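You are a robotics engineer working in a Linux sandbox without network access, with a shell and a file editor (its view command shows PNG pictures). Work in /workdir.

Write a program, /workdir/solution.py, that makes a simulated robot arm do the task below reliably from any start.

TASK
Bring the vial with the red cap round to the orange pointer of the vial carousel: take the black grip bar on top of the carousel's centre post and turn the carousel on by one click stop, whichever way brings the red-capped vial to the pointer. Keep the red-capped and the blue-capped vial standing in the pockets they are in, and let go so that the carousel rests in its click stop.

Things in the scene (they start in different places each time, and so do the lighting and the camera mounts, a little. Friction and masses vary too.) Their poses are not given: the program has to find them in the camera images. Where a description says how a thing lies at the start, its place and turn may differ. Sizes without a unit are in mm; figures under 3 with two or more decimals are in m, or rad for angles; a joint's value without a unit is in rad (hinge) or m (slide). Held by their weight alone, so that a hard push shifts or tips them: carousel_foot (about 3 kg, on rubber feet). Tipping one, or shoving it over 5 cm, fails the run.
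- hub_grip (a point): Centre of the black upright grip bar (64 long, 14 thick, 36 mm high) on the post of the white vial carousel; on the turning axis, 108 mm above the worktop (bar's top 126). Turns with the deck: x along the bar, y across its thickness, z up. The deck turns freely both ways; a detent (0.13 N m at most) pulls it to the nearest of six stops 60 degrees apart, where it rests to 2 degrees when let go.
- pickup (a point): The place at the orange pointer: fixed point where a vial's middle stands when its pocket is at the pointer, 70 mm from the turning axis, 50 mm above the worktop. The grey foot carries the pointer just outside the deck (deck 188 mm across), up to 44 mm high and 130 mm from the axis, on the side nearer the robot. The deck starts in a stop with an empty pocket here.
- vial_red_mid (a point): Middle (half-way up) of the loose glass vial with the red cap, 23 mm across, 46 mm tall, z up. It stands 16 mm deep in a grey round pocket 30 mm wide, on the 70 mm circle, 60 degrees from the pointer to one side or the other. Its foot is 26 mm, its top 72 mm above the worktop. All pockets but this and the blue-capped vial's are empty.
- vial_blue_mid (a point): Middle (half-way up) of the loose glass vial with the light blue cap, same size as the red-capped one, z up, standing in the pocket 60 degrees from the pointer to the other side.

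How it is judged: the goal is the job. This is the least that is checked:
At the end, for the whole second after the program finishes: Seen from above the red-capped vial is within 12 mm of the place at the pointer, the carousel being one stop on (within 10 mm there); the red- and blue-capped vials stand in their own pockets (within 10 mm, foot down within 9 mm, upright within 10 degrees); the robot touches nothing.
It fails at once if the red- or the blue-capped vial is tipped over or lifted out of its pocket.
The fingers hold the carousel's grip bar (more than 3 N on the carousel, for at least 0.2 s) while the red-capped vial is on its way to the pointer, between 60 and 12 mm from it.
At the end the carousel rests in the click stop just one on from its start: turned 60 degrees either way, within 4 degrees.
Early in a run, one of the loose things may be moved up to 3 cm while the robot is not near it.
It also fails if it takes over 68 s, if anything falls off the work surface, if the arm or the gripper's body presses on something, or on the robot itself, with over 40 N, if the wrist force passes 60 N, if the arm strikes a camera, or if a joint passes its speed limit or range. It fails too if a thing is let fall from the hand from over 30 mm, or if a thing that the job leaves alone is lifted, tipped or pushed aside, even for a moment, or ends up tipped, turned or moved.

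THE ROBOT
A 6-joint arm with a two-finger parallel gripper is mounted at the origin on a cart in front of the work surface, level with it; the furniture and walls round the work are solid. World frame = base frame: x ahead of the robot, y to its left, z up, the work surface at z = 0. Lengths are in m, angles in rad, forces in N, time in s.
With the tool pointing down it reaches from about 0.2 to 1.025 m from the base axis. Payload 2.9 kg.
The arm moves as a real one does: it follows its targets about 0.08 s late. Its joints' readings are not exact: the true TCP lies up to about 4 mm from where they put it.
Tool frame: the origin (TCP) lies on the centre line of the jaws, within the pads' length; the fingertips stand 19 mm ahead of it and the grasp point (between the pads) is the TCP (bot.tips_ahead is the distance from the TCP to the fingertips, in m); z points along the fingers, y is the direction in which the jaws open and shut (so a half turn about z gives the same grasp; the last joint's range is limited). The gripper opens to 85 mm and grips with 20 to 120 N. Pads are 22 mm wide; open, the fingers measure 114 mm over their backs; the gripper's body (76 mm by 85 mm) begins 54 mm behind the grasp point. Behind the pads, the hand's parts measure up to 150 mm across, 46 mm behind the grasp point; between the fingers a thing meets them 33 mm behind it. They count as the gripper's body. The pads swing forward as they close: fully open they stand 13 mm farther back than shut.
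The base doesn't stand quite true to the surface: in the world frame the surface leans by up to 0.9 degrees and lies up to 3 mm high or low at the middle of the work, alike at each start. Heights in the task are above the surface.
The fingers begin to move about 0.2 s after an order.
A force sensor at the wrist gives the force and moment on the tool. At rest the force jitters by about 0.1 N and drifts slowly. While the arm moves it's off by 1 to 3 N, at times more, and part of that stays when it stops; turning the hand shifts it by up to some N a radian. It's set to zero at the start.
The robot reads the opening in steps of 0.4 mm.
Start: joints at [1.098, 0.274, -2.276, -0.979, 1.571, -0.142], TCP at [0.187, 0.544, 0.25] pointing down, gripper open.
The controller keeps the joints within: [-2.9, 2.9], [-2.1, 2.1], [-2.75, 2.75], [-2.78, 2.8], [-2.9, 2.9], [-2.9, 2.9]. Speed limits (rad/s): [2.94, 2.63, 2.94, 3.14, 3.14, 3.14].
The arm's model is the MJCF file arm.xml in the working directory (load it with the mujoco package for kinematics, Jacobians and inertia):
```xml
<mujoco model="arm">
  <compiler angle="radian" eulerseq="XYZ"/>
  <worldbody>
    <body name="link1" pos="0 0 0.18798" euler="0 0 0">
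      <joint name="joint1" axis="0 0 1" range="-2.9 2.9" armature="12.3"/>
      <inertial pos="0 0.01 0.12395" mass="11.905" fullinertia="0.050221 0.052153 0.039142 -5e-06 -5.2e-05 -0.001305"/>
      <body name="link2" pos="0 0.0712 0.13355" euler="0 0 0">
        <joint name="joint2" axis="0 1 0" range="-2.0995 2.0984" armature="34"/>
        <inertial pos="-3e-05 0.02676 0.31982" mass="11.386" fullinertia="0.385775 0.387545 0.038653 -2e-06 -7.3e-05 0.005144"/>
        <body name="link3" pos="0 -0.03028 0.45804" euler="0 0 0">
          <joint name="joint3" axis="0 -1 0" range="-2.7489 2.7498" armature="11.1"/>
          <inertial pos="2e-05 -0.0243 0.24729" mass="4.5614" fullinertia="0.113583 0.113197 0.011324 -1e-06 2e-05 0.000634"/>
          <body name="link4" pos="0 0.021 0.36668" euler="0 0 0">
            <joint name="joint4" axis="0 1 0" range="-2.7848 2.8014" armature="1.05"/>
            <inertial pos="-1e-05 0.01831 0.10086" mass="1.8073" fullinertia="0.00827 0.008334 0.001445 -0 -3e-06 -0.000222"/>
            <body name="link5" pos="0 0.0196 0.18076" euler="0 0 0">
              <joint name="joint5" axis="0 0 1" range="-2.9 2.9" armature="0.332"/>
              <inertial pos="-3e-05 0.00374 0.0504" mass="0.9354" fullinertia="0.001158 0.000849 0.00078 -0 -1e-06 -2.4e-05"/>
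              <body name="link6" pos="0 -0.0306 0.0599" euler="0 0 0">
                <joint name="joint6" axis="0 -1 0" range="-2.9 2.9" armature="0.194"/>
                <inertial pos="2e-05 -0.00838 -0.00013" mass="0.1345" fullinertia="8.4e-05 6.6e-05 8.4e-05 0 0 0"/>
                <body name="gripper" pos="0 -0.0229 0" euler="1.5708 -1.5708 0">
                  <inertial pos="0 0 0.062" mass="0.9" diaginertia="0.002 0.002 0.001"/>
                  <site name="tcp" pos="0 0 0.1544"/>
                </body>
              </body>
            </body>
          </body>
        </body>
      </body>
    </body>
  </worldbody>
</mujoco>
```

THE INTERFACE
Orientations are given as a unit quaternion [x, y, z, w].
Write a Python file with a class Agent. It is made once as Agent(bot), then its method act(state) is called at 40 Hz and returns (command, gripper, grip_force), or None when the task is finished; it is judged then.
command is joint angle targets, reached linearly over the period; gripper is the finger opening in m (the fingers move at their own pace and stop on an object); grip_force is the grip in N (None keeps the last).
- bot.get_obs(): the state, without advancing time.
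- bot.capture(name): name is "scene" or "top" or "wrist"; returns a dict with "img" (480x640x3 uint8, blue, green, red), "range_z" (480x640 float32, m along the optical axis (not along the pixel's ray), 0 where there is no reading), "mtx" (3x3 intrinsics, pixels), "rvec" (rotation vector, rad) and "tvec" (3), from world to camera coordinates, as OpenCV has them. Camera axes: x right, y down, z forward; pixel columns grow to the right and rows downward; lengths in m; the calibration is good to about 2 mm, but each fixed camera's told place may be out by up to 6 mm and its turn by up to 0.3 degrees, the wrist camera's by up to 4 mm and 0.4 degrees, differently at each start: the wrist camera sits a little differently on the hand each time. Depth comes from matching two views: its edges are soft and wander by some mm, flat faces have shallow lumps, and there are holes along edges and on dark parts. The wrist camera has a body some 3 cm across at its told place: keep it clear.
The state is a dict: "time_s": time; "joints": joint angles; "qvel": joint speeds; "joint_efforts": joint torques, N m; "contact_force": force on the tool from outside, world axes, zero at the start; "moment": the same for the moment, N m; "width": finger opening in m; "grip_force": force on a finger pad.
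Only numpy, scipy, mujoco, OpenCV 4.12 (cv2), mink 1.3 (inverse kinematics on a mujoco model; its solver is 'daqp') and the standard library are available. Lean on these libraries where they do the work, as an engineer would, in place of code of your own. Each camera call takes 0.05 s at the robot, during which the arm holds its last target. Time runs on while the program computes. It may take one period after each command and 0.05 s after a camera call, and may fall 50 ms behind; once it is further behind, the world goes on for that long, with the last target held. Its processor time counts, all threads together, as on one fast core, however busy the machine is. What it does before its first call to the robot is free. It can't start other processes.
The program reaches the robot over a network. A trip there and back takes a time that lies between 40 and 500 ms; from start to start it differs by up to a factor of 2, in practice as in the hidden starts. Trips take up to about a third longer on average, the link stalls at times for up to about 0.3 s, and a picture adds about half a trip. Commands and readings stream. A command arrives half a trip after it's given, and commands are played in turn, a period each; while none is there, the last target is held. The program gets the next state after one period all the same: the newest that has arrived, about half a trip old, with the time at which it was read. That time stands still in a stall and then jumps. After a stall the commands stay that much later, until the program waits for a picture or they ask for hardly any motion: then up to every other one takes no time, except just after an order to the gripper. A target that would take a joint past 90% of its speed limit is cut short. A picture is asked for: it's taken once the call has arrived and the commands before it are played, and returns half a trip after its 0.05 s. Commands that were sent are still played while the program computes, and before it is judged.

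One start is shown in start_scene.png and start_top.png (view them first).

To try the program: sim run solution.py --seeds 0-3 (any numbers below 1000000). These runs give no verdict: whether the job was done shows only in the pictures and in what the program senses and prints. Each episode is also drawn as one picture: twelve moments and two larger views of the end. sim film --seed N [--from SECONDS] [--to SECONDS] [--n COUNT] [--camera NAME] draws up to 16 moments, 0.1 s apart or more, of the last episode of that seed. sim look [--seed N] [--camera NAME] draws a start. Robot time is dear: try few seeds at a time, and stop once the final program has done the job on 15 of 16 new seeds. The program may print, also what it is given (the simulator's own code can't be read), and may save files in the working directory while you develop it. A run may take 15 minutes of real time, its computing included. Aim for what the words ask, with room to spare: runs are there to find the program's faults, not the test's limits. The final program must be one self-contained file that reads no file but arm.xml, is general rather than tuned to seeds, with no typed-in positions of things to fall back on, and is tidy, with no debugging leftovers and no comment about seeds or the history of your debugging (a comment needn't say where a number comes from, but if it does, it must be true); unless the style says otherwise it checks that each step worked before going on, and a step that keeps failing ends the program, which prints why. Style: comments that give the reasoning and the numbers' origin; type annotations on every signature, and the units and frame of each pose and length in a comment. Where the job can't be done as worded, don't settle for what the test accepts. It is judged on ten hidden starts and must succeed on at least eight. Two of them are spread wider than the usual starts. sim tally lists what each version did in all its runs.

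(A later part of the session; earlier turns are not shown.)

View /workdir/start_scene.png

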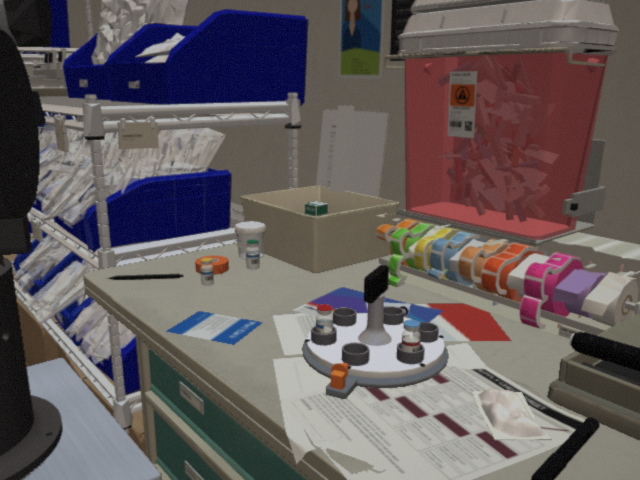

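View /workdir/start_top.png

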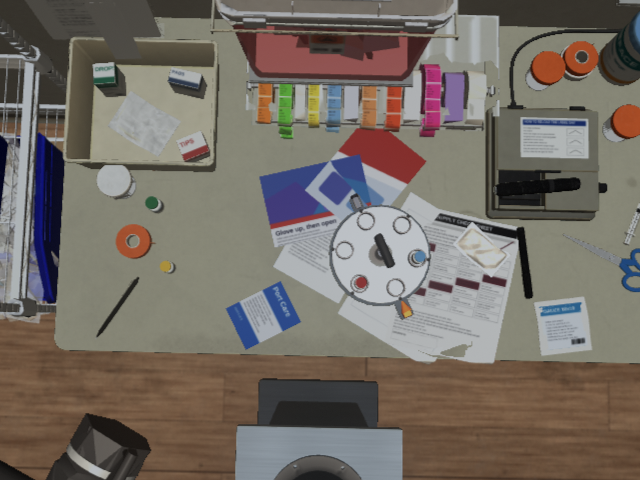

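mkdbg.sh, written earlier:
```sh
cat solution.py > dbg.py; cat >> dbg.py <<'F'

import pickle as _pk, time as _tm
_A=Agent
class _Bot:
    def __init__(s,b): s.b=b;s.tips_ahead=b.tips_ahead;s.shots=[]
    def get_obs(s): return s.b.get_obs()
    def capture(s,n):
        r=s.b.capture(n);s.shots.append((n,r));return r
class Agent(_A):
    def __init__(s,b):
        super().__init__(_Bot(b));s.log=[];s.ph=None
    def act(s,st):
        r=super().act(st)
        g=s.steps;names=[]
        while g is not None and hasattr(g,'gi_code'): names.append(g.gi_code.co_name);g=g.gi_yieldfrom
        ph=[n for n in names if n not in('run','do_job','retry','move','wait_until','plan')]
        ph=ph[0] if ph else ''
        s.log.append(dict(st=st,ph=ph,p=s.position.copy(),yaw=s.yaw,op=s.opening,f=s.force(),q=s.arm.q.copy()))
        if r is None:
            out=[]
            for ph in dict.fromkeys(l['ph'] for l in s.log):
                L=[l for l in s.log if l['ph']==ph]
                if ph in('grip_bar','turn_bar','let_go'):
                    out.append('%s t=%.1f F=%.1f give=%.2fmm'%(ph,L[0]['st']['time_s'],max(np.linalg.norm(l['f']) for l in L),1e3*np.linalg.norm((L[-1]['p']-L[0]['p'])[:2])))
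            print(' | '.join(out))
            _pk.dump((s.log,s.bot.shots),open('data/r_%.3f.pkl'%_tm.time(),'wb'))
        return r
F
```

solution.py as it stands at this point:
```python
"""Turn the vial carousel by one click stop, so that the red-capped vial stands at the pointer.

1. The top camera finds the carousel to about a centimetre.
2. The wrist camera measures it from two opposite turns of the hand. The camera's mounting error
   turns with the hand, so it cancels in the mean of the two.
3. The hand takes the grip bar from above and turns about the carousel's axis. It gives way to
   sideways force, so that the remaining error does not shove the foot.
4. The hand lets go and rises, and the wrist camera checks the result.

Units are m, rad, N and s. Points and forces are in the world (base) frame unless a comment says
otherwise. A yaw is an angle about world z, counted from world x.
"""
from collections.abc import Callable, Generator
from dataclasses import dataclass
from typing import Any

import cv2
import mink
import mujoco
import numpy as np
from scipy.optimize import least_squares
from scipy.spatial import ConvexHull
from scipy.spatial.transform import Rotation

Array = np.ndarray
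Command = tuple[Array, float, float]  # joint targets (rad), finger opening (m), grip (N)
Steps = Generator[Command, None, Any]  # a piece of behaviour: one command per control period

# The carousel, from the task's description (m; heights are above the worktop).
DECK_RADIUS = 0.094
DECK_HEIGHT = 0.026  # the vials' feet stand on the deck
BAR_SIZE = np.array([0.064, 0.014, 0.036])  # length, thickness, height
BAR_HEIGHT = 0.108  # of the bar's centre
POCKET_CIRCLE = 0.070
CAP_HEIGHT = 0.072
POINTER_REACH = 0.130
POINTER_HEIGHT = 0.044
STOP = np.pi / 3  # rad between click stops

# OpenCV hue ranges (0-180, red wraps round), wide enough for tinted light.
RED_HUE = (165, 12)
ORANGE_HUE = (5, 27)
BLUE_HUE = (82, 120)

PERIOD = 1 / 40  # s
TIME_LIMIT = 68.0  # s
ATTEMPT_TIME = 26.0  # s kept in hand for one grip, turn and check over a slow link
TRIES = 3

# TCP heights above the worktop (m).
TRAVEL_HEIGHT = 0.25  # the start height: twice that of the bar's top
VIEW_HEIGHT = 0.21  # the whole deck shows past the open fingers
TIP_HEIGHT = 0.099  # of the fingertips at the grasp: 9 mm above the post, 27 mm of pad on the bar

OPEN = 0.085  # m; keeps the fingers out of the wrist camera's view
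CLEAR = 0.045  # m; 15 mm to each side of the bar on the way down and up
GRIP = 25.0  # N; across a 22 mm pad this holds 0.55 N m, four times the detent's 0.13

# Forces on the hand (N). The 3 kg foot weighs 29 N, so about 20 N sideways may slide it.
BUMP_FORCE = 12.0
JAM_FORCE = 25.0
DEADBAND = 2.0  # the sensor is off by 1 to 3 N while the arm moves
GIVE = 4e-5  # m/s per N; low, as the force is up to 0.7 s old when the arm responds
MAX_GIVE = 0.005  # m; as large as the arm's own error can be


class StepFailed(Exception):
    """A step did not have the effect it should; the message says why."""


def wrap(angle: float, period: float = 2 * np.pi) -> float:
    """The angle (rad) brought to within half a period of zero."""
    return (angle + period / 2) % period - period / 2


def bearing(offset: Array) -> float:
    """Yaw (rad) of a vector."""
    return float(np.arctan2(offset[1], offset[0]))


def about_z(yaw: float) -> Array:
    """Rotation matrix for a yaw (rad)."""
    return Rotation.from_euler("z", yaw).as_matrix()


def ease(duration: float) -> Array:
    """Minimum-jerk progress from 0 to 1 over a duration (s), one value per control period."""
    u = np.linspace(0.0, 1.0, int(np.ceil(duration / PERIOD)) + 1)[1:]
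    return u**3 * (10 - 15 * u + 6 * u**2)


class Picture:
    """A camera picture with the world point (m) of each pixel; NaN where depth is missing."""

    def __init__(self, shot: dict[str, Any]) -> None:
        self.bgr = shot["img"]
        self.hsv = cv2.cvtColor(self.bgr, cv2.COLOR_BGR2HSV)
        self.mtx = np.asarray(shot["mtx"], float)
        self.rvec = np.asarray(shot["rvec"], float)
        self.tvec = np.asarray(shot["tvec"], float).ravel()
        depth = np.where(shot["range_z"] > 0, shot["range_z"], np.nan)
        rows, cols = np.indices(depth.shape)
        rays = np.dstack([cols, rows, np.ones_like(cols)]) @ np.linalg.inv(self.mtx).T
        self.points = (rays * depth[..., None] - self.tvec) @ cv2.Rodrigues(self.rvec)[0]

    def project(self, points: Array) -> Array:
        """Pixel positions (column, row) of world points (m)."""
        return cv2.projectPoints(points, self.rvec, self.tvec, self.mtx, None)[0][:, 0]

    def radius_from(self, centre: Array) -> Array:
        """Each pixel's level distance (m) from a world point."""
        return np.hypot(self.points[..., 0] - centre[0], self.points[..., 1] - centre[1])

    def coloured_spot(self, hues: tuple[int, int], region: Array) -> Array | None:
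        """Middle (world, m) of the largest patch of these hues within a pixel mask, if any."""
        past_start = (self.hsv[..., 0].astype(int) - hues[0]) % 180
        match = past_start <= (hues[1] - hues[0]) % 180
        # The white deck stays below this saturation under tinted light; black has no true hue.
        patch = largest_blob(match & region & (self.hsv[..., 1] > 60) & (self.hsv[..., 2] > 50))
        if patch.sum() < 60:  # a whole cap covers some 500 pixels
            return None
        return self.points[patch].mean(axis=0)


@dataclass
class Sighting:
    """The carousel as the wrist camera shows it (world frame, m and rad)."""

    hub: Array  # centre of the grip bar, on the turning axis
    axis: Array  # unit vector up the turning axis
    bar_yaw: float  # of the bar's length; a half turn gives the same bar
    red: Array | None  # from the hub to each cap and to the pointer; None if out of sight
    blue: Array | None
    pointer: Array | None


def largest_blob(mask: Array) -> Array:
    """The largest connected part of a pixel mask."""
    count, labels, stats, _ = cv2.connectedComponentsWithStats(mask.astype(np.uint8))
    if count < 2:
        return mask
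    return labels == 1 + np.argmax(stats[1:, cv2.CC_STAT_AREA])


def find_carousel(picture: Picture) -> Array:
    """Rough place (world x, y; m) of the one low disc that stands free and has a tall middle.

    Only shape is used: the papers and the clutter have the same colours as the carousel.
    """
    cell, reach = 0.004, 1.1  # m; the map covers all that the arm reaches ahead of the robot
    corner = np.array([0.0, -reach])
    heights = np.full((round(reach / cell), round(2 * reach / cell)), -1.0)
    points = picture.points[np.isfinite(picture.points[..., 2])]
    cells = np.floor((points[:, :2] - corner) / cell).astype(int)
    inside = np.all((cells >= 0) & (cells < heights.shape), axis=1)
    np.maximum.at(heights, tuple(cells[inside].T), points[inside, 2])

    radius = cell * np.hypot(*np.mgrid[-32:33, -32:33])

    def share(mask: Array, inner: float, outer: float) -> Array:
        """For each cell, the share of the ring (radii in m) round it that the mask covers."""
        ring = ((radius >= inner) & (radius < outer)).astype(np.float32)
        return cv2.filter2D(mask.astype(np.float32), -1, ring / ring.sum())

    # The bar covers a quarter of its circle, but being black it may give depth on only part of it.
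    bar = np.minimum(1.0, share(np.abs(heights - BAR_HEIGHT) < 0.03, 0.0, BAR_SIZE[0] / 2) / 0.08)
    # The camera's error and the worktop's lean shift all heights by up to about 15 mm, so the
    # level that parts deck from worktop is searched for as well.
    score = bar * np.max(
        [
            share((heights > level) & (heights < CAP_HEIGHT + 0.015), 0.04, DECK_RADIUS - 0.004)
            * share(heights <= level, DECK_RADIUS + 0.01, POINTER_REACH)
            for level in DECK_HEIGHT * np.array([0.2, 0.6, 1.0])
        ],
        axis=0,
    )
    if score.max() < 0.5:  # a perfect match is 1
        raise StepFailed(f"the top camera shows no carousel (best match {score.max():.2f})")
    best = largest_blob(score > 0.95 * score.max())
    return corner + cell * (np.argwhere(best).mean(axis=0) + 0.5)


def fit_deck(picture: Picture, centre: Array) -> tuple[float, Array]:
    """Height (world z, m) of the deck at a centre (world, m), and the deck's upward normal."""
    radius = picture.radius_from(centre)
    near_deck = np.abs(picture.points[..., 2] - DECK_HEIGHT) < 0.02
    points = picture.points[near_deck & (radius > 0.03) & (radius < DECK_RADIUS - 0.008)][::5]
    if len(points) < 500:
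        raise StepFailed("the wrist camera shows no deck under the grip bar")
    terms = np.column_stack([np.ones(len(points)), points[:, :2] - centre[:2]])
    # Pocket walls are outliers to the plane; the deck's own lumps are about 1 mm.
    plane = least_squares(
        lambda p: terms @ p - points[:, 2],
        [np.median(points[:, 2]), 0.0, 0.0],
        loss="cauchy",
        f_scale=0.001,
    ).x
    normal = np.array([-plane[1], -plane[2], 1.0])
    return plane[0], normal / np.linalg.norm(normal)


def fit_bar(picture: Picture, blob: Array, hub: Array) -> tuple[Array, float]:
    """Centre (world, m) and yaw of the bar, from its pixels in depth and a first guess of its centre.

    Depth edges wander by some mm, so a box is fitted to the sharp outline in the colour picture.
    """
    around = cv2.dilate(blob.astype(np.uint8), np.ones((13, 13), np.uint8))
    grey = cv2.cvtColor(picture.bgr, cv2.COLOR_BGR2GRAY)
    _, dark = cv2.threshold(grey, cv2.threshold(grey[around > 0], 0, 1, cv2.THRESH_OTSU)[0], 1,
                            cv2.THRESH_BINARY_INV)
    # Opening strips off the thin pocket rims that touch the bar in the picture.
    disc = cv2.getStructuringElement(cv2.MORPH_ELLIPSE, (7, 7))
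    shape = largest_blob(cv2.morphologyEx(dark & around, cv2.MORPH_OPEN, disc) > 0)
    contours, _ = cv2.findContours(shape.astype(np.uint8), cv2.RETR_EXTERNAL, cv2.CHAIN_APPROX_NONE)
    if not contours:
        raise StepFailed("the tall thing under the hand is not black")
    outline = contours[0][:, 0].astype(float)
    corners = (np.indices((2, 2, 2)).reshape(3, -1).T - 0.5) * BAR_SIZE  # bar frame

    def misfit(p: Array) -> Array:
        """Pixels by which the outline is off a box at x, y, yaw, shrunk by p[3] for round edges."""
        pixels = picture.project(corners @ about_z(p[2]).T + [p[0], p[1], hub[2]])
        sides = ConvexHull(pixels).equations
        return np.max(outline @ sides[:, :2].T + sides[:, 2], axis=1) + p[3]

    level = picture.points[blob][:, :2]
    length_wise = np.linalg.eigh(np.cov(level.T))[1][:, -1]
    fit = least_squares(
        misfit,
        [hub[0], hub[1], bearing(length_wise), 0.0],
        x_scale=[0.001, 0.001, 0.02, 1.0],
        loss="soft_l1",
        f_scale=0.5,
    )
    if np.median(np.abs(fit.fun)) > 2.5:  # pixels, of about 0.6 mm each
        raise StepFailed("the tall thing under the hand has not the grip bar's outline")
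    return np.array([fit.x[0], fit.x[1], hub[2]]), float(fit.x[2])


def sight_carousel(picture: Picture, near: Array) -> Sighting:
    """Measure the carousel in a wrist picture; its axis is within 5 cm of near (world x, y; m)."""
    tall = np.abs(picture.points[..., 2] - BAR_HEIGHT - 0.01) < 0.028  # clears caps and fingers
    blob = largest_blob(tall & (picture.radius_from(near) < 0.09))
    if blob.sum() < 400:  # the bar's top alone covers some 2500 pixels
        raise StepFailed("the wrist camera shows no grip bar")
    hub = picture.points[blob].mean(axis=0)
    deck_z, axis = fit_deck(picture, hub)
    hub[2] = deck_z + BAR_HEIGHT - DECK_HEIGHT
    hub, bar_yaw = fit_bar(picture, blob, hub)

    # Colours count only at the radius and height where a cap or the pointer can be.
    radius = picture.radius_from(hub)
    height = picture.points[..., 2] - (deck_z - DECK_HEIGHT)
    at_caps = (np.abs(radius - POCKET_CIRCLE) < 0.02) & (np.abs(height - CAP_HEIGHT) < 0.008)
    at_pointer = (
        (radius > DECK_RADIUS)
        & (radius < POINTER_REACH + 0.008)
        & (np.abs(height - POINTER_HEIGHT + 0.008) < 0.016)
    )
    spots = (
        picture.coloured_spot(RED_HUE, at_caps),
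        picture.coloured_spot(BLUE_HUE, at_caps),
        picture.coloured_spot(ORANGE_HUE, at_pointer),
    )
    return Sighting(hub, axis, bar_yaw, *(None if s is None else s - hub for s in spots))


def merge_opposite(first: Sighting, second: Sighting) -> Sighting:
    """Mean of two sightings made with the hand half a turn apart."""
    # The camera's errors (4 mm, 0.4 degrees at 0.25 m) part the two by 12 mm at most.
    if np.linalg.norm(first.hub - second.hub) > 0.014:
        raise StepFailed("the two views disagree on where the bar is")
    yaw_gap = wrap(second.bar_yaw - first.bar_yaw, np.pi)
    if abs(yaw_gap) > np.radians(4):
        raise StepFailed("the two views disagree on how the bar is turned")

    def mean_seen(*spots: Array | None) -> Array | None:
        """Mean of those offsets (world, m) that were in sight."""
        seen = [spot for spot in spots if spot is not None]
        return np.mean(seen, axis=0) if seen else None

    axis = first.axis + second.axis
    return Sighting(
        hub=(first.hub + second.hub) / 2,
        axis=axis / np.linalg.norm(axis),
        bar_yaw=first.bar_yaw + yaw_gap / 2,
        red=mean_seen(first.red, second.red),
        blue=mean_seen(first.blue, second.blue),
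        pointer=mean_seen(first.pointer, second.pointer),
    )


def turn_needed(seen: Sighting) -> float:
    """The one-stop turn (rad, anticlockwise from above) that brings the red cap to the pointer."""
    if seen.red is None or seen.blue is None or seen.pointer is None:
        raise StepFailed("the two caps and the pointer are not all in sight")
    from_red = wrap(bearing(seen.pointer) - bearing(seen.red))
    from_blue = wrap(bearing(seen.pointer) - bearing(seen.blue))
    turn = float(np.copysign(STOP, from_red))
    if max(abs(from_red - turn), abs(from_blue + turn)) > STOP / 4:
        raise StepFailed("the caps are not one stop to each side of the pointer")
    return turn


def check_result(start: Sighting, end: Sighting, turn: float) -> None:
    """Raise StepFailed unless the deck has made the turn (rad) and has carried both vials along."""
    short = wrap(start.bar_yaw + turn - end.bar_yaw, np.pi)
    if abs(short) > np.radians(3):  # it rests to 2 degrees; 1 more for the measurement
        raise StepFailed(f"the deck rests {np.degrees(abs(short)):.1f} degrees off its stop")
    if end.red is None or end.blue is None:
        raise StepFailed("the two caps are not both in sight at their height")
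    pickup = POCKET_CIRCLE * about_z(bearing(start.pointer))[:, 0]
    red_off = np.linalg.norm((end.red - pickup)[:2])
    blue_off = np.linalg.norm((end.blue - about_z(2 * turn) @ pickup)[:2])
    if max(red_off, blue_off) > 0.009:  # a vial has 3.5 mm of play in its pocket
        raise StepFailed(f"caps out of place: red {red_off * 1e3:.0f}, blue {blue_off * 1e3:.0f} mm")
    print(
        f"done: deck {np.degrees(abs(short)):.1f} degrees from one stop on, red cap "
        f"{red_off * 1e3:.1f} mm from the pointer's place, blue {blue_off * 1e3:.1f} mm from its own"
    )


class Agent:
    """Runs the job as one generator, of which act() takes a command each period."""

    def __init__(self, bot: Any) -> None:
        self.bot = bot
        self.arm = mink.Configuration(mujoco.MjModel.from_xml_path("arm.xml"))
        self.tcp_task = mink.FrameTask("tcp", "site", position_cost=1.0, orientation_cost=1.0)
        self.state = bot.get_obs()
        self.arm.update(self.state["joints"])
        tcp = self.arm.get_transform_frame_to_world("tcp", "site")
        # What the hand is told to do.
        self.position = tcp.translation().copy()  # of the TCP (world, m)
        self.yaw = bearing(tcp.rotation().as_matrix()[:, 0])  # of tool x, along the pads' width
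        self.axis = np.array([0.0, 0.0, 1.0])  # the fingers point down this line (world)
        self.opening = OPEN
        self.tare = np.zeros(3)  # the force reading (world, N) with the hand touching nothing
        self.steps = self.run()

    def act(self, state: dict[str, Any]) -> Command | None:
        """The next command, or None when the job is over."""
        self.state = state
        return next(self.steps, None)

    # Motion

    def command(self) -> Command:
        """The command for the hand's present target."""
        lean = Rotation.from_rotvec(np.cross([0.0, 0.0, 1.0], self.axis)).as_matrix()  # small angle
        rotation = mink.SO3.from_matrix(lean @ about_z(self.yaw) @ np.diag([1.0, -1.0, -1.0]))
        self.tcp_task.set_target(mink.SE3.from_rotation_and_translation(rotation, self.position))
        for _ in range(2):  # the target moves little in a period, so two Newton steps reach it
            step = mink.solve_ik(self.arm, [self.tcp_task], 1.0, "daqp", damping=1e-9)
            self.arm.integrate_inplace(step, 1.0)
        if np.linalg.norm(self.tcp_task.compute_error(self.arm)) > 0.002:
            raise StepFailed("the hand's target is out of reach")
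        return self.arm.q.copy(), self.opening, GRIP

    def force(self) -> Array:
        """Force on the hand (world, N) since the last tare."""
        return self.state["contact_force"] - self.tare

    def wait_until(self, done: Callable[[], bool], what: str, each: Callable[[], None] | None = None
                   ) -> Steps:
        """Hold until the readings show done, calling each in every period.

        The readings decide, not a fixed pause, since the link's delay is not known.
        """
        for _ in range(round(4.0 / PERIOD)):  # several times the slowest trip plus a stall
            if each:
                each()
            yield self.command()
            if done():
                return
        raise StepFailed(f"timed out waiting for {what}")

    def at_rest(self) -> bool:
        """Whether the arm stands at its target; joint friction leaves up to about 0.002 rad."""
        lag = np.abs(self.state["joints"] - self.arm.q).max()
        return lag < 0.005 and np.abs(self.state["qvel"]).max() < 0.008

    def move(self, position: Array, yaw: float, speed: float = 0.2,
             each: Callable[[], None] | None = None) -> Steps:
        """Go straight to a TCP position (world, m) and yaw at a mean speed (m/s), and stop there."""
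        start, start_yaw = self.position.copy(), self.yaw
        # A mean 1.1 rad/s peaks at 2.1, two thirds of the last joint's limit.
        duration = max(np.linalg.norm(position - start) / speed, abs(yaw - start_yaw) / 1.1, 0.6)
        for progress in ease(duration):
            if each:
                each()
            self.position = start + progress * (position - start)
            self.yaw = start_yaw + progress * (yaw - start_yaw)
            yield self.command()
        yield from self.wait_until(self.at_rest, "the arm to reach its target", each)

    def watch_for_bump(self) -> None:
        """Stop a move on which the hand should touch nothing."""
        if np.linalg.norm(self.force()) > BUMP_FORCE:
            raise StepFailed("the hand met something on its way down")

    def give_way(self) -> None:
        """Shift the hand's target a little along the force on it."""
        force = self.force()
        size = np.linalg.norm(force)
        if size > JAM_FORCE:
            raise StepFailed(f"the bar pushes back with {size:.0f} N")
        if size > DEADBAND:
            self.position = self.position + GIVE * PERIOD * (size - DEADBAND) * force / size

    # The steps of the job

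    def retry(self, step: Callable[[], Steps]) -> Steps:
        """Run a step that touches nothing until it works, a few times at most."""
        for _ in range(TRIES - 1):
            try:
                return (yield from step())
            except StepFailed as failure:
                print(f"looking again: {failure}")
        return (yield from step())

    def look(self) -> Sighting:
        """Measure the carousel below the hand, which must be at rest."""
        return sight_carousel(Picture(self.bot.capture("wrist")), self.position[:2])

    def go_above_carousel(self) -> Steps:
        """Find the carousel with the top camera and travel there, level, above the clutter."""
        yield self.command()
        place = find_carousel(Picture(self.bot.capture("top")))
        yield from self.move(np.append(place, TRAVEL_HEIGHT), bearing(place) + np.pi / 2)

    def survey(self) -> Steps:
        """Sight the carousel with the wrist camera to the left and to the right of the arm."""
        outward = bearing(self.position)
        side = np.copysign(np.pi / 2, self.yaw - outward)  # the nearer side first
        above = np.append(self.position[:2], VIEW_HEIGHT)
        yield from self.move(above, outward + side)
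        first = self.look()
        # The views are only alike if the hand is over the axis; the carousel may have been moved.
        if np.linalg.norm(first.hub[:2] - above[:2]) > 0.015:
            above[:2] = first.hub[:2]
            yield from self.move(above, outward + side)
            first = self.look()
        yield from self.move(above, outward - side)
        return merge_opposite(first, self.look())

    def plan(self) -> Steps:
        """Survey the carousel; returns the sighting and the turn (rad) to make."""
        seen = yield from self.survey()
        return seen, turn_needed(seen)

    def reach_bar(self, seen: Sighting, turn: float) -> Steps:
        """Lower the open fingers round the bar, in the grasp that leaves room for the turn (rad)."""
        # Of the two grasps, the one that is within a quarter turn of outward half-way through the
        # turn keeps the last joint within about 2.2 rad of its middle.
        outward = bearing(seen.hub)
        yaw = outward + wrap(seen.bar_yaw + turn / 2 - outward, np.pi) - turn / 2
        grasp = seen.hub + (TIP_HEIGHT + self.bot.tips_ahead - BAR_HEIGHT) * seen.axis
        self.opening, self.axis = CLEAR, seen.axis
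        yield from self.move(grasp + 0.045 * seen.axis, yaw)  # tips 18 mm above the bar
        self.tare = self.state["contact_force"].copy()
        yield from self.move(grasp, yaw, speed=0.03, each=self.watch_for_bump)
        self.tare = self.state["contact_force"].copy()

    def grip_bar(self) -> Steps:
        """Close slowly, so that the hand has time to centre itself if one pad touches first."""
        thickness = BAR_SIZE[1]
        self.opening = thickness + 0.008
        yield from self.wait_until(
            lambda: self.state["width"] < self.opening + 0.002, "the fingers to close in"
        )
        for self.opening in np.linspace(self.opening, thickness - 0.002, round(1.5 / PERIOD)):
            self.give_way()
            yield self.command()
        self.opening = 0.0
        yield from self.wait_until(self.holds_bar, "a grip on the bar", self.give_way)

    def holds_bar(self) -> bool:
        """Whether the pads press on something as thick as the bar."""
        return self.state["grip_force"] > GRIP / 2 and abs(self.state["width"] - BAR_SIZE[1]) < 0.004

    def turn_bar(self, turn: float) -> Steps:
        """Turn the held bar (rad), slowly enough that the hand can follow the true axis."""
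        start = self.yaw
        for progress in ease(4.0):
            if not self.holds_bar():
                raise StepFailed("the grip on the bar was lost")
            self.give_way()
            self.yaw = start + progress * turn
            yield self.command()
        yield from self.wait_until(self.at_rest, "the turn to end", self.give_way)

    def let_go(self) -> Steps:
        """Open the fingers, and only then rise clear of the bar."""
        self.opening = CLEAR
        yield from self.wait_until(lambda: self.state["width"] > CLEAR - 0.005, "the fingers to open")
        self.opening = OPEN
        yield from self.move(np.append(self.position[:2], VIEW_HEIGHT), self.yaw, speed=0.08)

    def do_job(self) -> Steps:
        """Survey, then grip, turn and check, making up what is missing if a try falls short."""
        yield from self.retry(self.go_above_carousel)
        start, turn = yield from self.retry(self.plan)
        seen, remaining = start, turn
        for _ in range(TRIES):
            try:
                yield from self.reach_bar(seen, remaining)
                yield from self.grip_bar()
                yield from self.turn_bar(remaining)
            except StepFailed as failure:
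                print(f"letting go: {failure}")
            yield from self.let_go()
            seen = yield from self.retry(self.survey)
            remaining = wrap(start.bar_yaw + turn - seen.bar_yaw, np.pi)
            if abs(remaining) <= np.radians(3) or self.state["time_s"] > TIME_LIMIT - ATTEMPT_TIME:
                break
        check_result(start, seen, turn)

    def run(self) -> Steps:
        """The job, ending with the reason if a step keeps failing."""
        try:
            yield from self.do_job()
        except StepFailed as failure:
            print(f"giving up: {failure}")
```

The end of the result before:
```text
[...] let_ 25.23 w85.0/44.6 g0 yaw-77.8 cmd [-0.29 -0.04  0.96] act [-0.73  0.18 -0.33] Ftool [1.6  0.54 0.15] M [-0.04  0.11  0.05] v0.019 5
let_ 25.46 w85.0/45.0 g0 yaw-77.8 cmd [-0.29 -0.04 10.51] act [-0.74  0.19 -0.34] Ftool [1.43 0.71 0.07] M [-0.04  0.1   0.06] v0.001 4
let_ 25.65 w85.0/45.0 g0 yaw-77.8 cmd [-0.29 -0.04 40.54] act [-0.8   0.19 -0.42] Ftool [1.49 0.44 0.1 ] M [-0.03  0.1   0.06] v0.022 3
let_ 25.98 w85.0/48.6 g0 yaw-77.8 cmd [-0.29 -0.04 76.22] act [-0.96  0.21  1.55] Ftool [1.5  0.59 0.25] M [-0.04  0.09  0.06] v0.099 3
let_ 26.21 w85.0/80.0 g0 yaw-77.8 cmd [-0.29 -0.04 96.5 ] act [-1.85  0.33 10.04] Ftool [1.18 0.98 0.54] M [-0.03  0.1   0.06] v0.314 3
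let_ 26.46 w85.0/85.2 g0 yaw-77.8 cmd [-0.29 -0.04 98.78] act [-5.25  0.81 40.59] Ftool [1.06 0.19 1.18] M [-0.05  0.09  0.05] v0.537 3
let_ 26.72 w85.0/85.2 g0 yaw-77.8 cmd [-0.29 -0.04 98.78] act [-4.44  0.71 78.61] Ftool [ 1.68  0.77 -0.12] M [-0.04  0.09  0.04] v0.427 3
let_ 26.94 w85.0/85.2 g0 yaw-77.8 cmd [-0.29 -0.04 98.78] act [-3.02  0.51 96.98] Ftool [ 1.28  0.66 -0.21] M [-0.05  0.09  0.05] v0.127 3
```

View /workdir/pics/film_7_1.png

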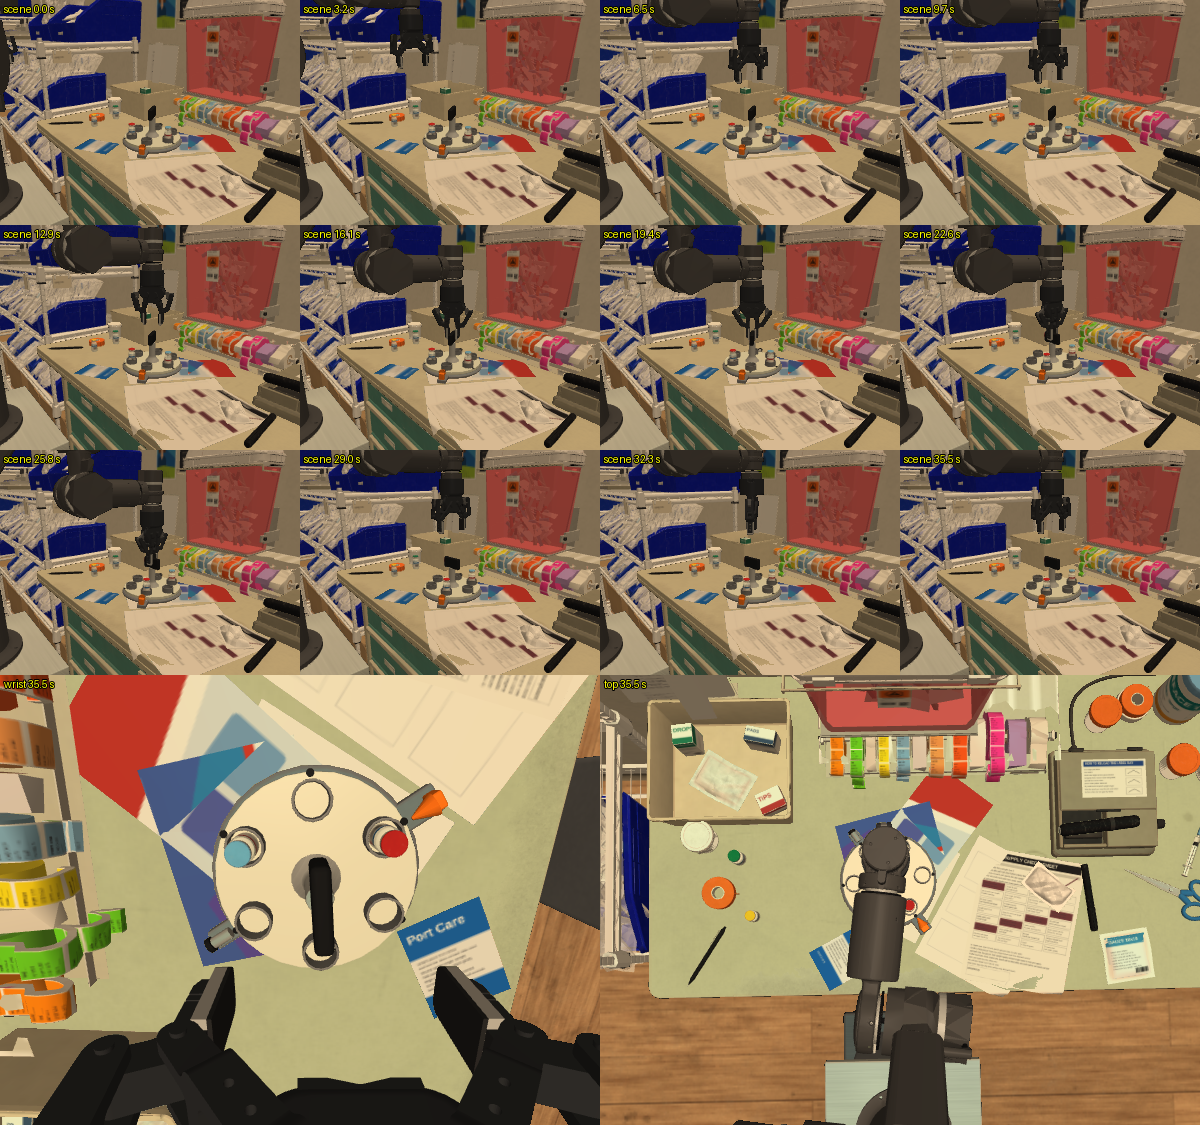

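```bash
cd /workdir; cat > edit.py <<'E'
s=open('solution.py').read()
def rep(a,b):
    global s
    assert s.count(a)==1,a
    s=s.replace(a,b)
def between(a,b,new):
    global s
    i=s.index(a);j=s.index(b,i) if b else len(s)
    s=s[:i]+new+s[j:]
rep('''turns with the hand, so it cancels in the mean of the two.''','''turns with the hand, so it cancels in the mean of the two. A third view between them checks this.''')
rep('''STOP = np.pi / 3  # rad between click stops
''','''STOP = np.pi / 3  # rad between click stops
STOP_TOLERANCE = np.radians(3)  # the deck rests to 2 degrees; 1 more for the measurement
''')
rep("ATTEMPT_TIME = 26.0  # s kept in hand for one grip, turn and check over a slow link","ATTEMPT_TIME = 22.0  # s kept in hand for one more grip, turn and look over a slow link")
between("# Forces on the hand","\n\nclass StepFailed",'''# Forces on the hand (N). The 3 kg foot weighs 29 N, so some 20 N sideways may slide it.
BUMP_FORCE = 12.0  # on a move through the air; well above the sensor's error
JAM_SIDEWAYS = 25.0
JAM_TOTAL = 40.0  # two thirds of the wrist's limit; the closing pads press down on the bar
DEADBAND = 6.0  # the sensor is off by up to 3 N in motion, and as much again by turning the hand
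GIVE = 5e-5  # m/s per N; low, as the force is some 0.6 s old when the arm responds
MAX_GIVE = 0.003  # m; the three views agree better than this, so more would be a fault
''')
rep("some 500 pixels","some 700 pixels")
rep("shift all heights by up to about 15 mm, so the","shift all heights by a centimetre or so, so the")
rep('''    _, dark = cv2.threshold(grey, cv2.threshold(grey[around > 0], 0, 1, cv2.THRESH_OTSU)[0], 1,
                            cv2.THRESH_BINARY_INV)
''','''    divide, _ = cv2.threshold(grey[around > 0], 0, 1, cv2.THRESH_OTSU)  # black bar, white deck
    dark = around * (grey <= divide)
''')
rep("cv2.morphologyEx(dark & around,","cv2.morphologyEx(dark,")
rep("within 5 cm of near","within 4 cm of near")
rep("picture.radius_from(near) < 0.09)","picture.radius_from(near) < 0.04 + BAR_SIZE[0] / 2)")
between("def merge_opposite","    def mean_seen",'''def merge_views(first: Sighting, middle: Sighting, last: Sighting, step: float) -> Sighting:
    """Combine three sightings, with the hand a quarter turn (step, rad) further at each."""
    hub = (first.hub + last.hub) / 2
    # What the outer views differ by should be the camera's error, which turns with the hand. If
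    # the middle view does not bear that out, a fit is wrong or the carousel has been moved.
    camera_error = first.hub - hub
    if np.linalg.norm((hub + about_z(step) @ camera_error - middle.hub)[:2]) > MAX_GIVE:
        raise StepFailed("the views disagree on where the bar is")
    yaw_gaps = [wrap(view.bar_yaw - first.bar_yaw, np.pi) for view in (first, middle, last)]
    if np.ptp(yaw_gaps) > np.radians(4):
        raise StepFailed("the views disagree on how the bar is turned")

''')
between("    axis = first.axis + second.axis","\n\ndef turn_needed",'''    axis = first.axis + last.axis
    return Sighting(
        hub=hub,
        axis=axis / np.linalg.norm(axis),
        bar_yaw=first.bar_yaw + float(np.median(yaw_gaps)),
        red=mean_seen(first.red, middle.red, last.red),
        blue=mean_seen(first.blue, middle.blue, last.blue),
        pointer=mean_seen(first.pointer, middle.pointer, last.pointer),
    )
''')
rep("abs(short) > np.radians(3):  # it rests to 2 degrees; 1 more for the measurement","abs(short) > STOP_TOLERANCE:")
rep('''        self.steps = self.run()''','''        self.grasp = self.position.copy()  # the TCP's place (world, m) before giving way
        self.steps = self.run()''')
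between("    def wait_until","        for _ in range(round(4.0",'''    def wait_until(self, done: Callable[[], bool], what: str) -> Steps:
        """Hold until the readings show done; a fixed pause won't do, as the link's delay varies."""
''')
rep('''            if each:
                each()
            yield self.command()
            if done():''','''            yield self.command()
            if done():''')
between("    def at_rest","    # The steps of the job",'''    def at_rest(self, tolerance: float = 0.008) -> bool:
        """Whether the arm stands at its target (rad); joint friction leaves about 0.002 of error."""
        lag = np.abs(self.state["joints"] - self.arm.q).max()
        return lag < tolerance and np.abs(self.state["qvel"]).max() < 0.008

    def move(self, position: Array, yaw: float, speed: float = 0.2, guarded: bool = False) -> Steps:
        """Go straight to a TCP position (world, m) and yaw at a mean speed (m/s), and stop there.

        A guarded move fails if the hand touches something.
        """
        start, start_yaw = self.position.copy(), self.yaw

        def arrived() -> bool:
            """Whether the move is over; this also keeps the guard while the arm catches up."""
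            if guarded and np.linalg.norm(self.force()) > BUMP_FORCE:
                raise StepFailed("the hand met something on its way")
            return self.at_rest()

        # A mean 1.1 rad/s peaks at 2.1, two thirds of the last joint's limit.
        duration = max(np.linalg.norm(position - start) / speed, abs(yaw - start_yaw) / 1.1, 0.6)
        for progress in ease(duration):
            self.position = start + progress * (position - start)
            self.yaw = start_yaw + progress * (yaw - start_yaw)
            yield self.command()
            if guarded:
                self.check_untouched()
        yield from self.wait_until(self.at_rest, "the arm to reach its target")
        if guarded:
            self.check_untouched()

    def check_untouched(self) -> None:
        """Raise StepFailed if the hand is touching something."""
        if np.linalg.norm(self.force()) > BUMP_FORCE:
            raise StepFailed("the hand met something on its way")

    def give_way(self) -> None:
        """Shift the hand's target a little along the sideways force on it.

        Downward force is left alone: it only seats the foot more firmly, and the arm's joints
        stick under small height corrections and then jump.
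        """
        force = self.force()
        sideways = np.append(force[:2], 0.0)
        size = np.linalg.norm(sideways)
        if size > JAM_SIDEWAYS or np.linalg.norm(force) > JAM_TOTAL:
            raise StepFailed(f"the bar pushes back with {np.linalg.norm(force):.0f} N")
        if size > DEADBAND:
            shifted = self.position + GIVE * PERIOD * (size - DEADBAND) * sideways / size
            if np.linalg.norm(shifted - self.grasp) < MAX_GIVE:
                self.position = shifted

''')
between("\n        def arrived","        # A mean 1.1","")
between("    def go_above_carousel","    def plan",'''    def locate(self) -> Steps:
        """Returns the carousel's rough place (world x, y; m), while the arm is still out of view."""
        yield self.command()
        return find_carousel(Picture(self.bot.capture("top")))

    def survey(self) -> Steps:
        """Returns a sighting made with the wrist camera to one side, outward and to the other."""
        outward = bearing(self.position)
        step = -np.copysign(np.pi / 2, self.yaw - outward)  # begin on the nearer side
        above = np.append(self.position[:2], VIEW_HEIGHT)
        yield from self.move(above, outward - step)
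        first = self.look()
        # The views are only alike if the hand is over the axis; the carousel may have been moved.
        if np.linalg.norm(first.hub[:2] - above[:2]) > 0.015:
            above = np.append(first.hub[:2], VIEW_HEIGHT)
            yield from self.move(above, outward - step)
            first = self.look()
        yield from self.move(above, outward)
        middle = self.look()
        yield from self.move(above, outward + step)
        return merge_views(first, middle, self.look(), step)

''')
between("        grasp = seen.hub +","    def holds_bar",'''        self.grasp = seen.hub + (TIP_HEIGHT + self.bot.tips_ahead - BAR_HEIGHT) * seen.axis
        self.opening, self.axis = CLEAR, seen.axis
        yield from self.move(self.grasp + 0.045 * seen.axis, yaw)  # tips 18 mm above the bar
        self.tare = self.state["contact_force"].copy()
        yield from self.move(self.grasp, yaw, speed=0.03, guarded=True)
        self.tare = self.state["contact_force"].copy()

    def grip_bar(self) -> Steps:
        """Close slowly, so that a pad that touches first does not knock the carousel."""
        narrow = BAR_SIZE[1] + 0.008  # 4 mm to each side, more than the views can be off
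        self.opening = narrow
        yield from self.wait_until(lambda: self.state["width"] < narrow + 0.002, "the fingers")
        for opening in np.linspace(narrow, BAR_SIZE[1] - 0.002, round(1.5 / PERIOD)):
            self.opening = opening
            self.give_way()
            yield self.command()
        self.opening = 0.0
        yield from self.wait_until(self.holds_bar, "a grip on the bar")

''')
rep('''        yield from self.wait_until(self.at_rest, "the turn to end", self.give_way)''','''        # The load keeps the joints a little short of their targets; the detent takes up a degree.
        yield from self.wait_until(lambda: self.at_rest(np.radians(1)), "the turn to end")''')
between("    def do_job","    def run(",'''    def do_job(self) -> Steps:
        """Survey, then grip, turn and check, making up what is missing if a try falls short."""
        place = yield from self.retry(self.locate)
        yield from self.move(np.append(place, TRAVEL_HEIGHT), bearing(place) + np.pi / 2)
        start, turn = yield from self.retry(self.plan)
        seen, remaining = start, turn
        for _ in range(TRIES):
            try:
                yield from self.reach_bar(seen, remaining)
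                yield from self.grip_bar()
                yield from self.turn_bar(remaining)
            except StepFailed as failure:
                print(f"letting go: {failure}")
            yield from self.let_go()
            try:
                check_result(start, self.look(), turn)
                return
            except StepFailed as failure:
                print(f"surveying again: {failure}")
            seen = yield from self.retry(self.survey)
            remaining = wrap(start.bar_yaw + turn - seen.bar_yaw, np.pi)
            if abs(remaining) <= STOP_TOLERANCE or self.state["time_s"] > TIME_LIMIT - ATTEMPT_TIME:
                break
        check_result(start, seen, turn)

''')
open('solution.py','w').write(s)
E
python edit.py; cat > t3.py <<'E'
import pickle,glob,numpy as np,solution as S,cv2
np.set_printoptions(precision=2,suppress=True)
for f in sorted(glob.glob('data/w_*')):
    top,c,D=pickle.load(open(f,'rb'))
    for dx in ([0,0],[.028,.028],[-.028,.028]):
      v=[S.sight_carousel(S.Picture(D[i][0]),c+dx) for i in(1,2,3)]
      m=S.merge_views(*v,-np.pi/2);print(m.hub*1e3,np.degrees(m.bar_yaw),np.degrees(S.turn_needed(m)))
    # carousel painted out: best false match
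    p=S.Picture(top);p.points[p.radius_from(c)<.14,2]=0
    try: print('FALSE',S.find_carousel(p))
    except S.StepFailed as e: print(e)
E
python t3.py
sed -i "s/max(np.linalg.norm(l\['f'\]) for l in L),/max(np.linalg.norm(l['f']) for l in L),max(np.linalg.norm(l['f'][:2]) for l in L),/; s/F=%.1f give/F=%.1f side=%.1f give/; s/if ph in('grip_bar','turn_bar','let_go')/if ph in('grip_bar','turn_bar')/" mkdbg.sh; sh mkdbg.sh; sim run dbg.py --seeds 1,2,3
```

```text
[497.29  46.41 101.9 ] 146.41608120004088 59.99999999999999
[497.29  46.41 101.9 ] 146.41608120004088 59.99999999999999
[496.47  46.97 101.92] 146.28166116876733 59.99999999999999
the top camera shows no carousel (best match 0.37)
[520.22  20.27 105.17] -143.50689123920367 59.99999999999999
[520.33  20.42 105.17] -143.5479766721117 59.99999999999999
[520.22  20.27 105.16] -143.50689123920367 59.99999999999999
the top camera shows no carousel (best match 0.36)
[545.3    8.26 101.23] 162.15623844579338 -59.99999999999999
[545.3    8.26 101.23] 162.15623844579338 -59.99999999999999
[545.28   8.27 101.22] 162.1560377100581 -59.99999999999999
the top camera shows no carousel (best match 0.36)
seed 1: ran (27.72 s, 0.24 s of it while the program computed)
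  peaks (forces smoothed over 0.04 s; joint_speed as a share of its limit): {'wrist_N': 18.64, 'joint_speed': 0.65}
  printed:
    done: deck 0.1 degrees from one stop on, red cap 1.7 mm from the pointer's place, blue 0.9 mm from its own
    grip_bar t=16.0 F=4.3 side=3.3 give=0.00mm | turn_bar t=18.6 F=17.8 side=9.8 give=0.12mm
seed 2: ran (26.12 s, 0.48 s of it while the program computed)
  peaks (forces smoothed over 0.04 s; joint_speed as a share of its limit): {'wrist_N': 14.99, 'joint_speed': 0.65}
  printed:
    done: deck 0.4 degrees from one stop on, red cap 0.9 mm from the pointer's place, blue 0.8 mm from its own
    grip_bar t=14.4 F=8.6 side=6.2 give=0.00mm | turn_bar t=17.0 F=14.8 side=10.3 give=0.31mm
seed 3: ran (32.4 s, 0.74 s of it while the program computed)
  peaks (forces smoothed over 0.04 s; joint_speed as a share of its limit): {'wrist_N': 7.99, 'joint_speed': 0.64}
  printed:
    done: deck 0.1 degrees from one stop on, red cap 2.1 mm from the pointer's place, blue 0.7 mm from its own
    grip_bar t=19.3 F=3.9 side=1.5 give=0.00mm | turn_bar t=22.3 F=8.3 side=3.2 give=0.00mm
seed 1 drawn, picture: /workdir/pics/film_10_1.png
seed 2 drawn, picture: /workdir/pics/film_10_2.png
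seed 3 drawn, picture: /workdir/pics/film_10_3.png
3 run
```

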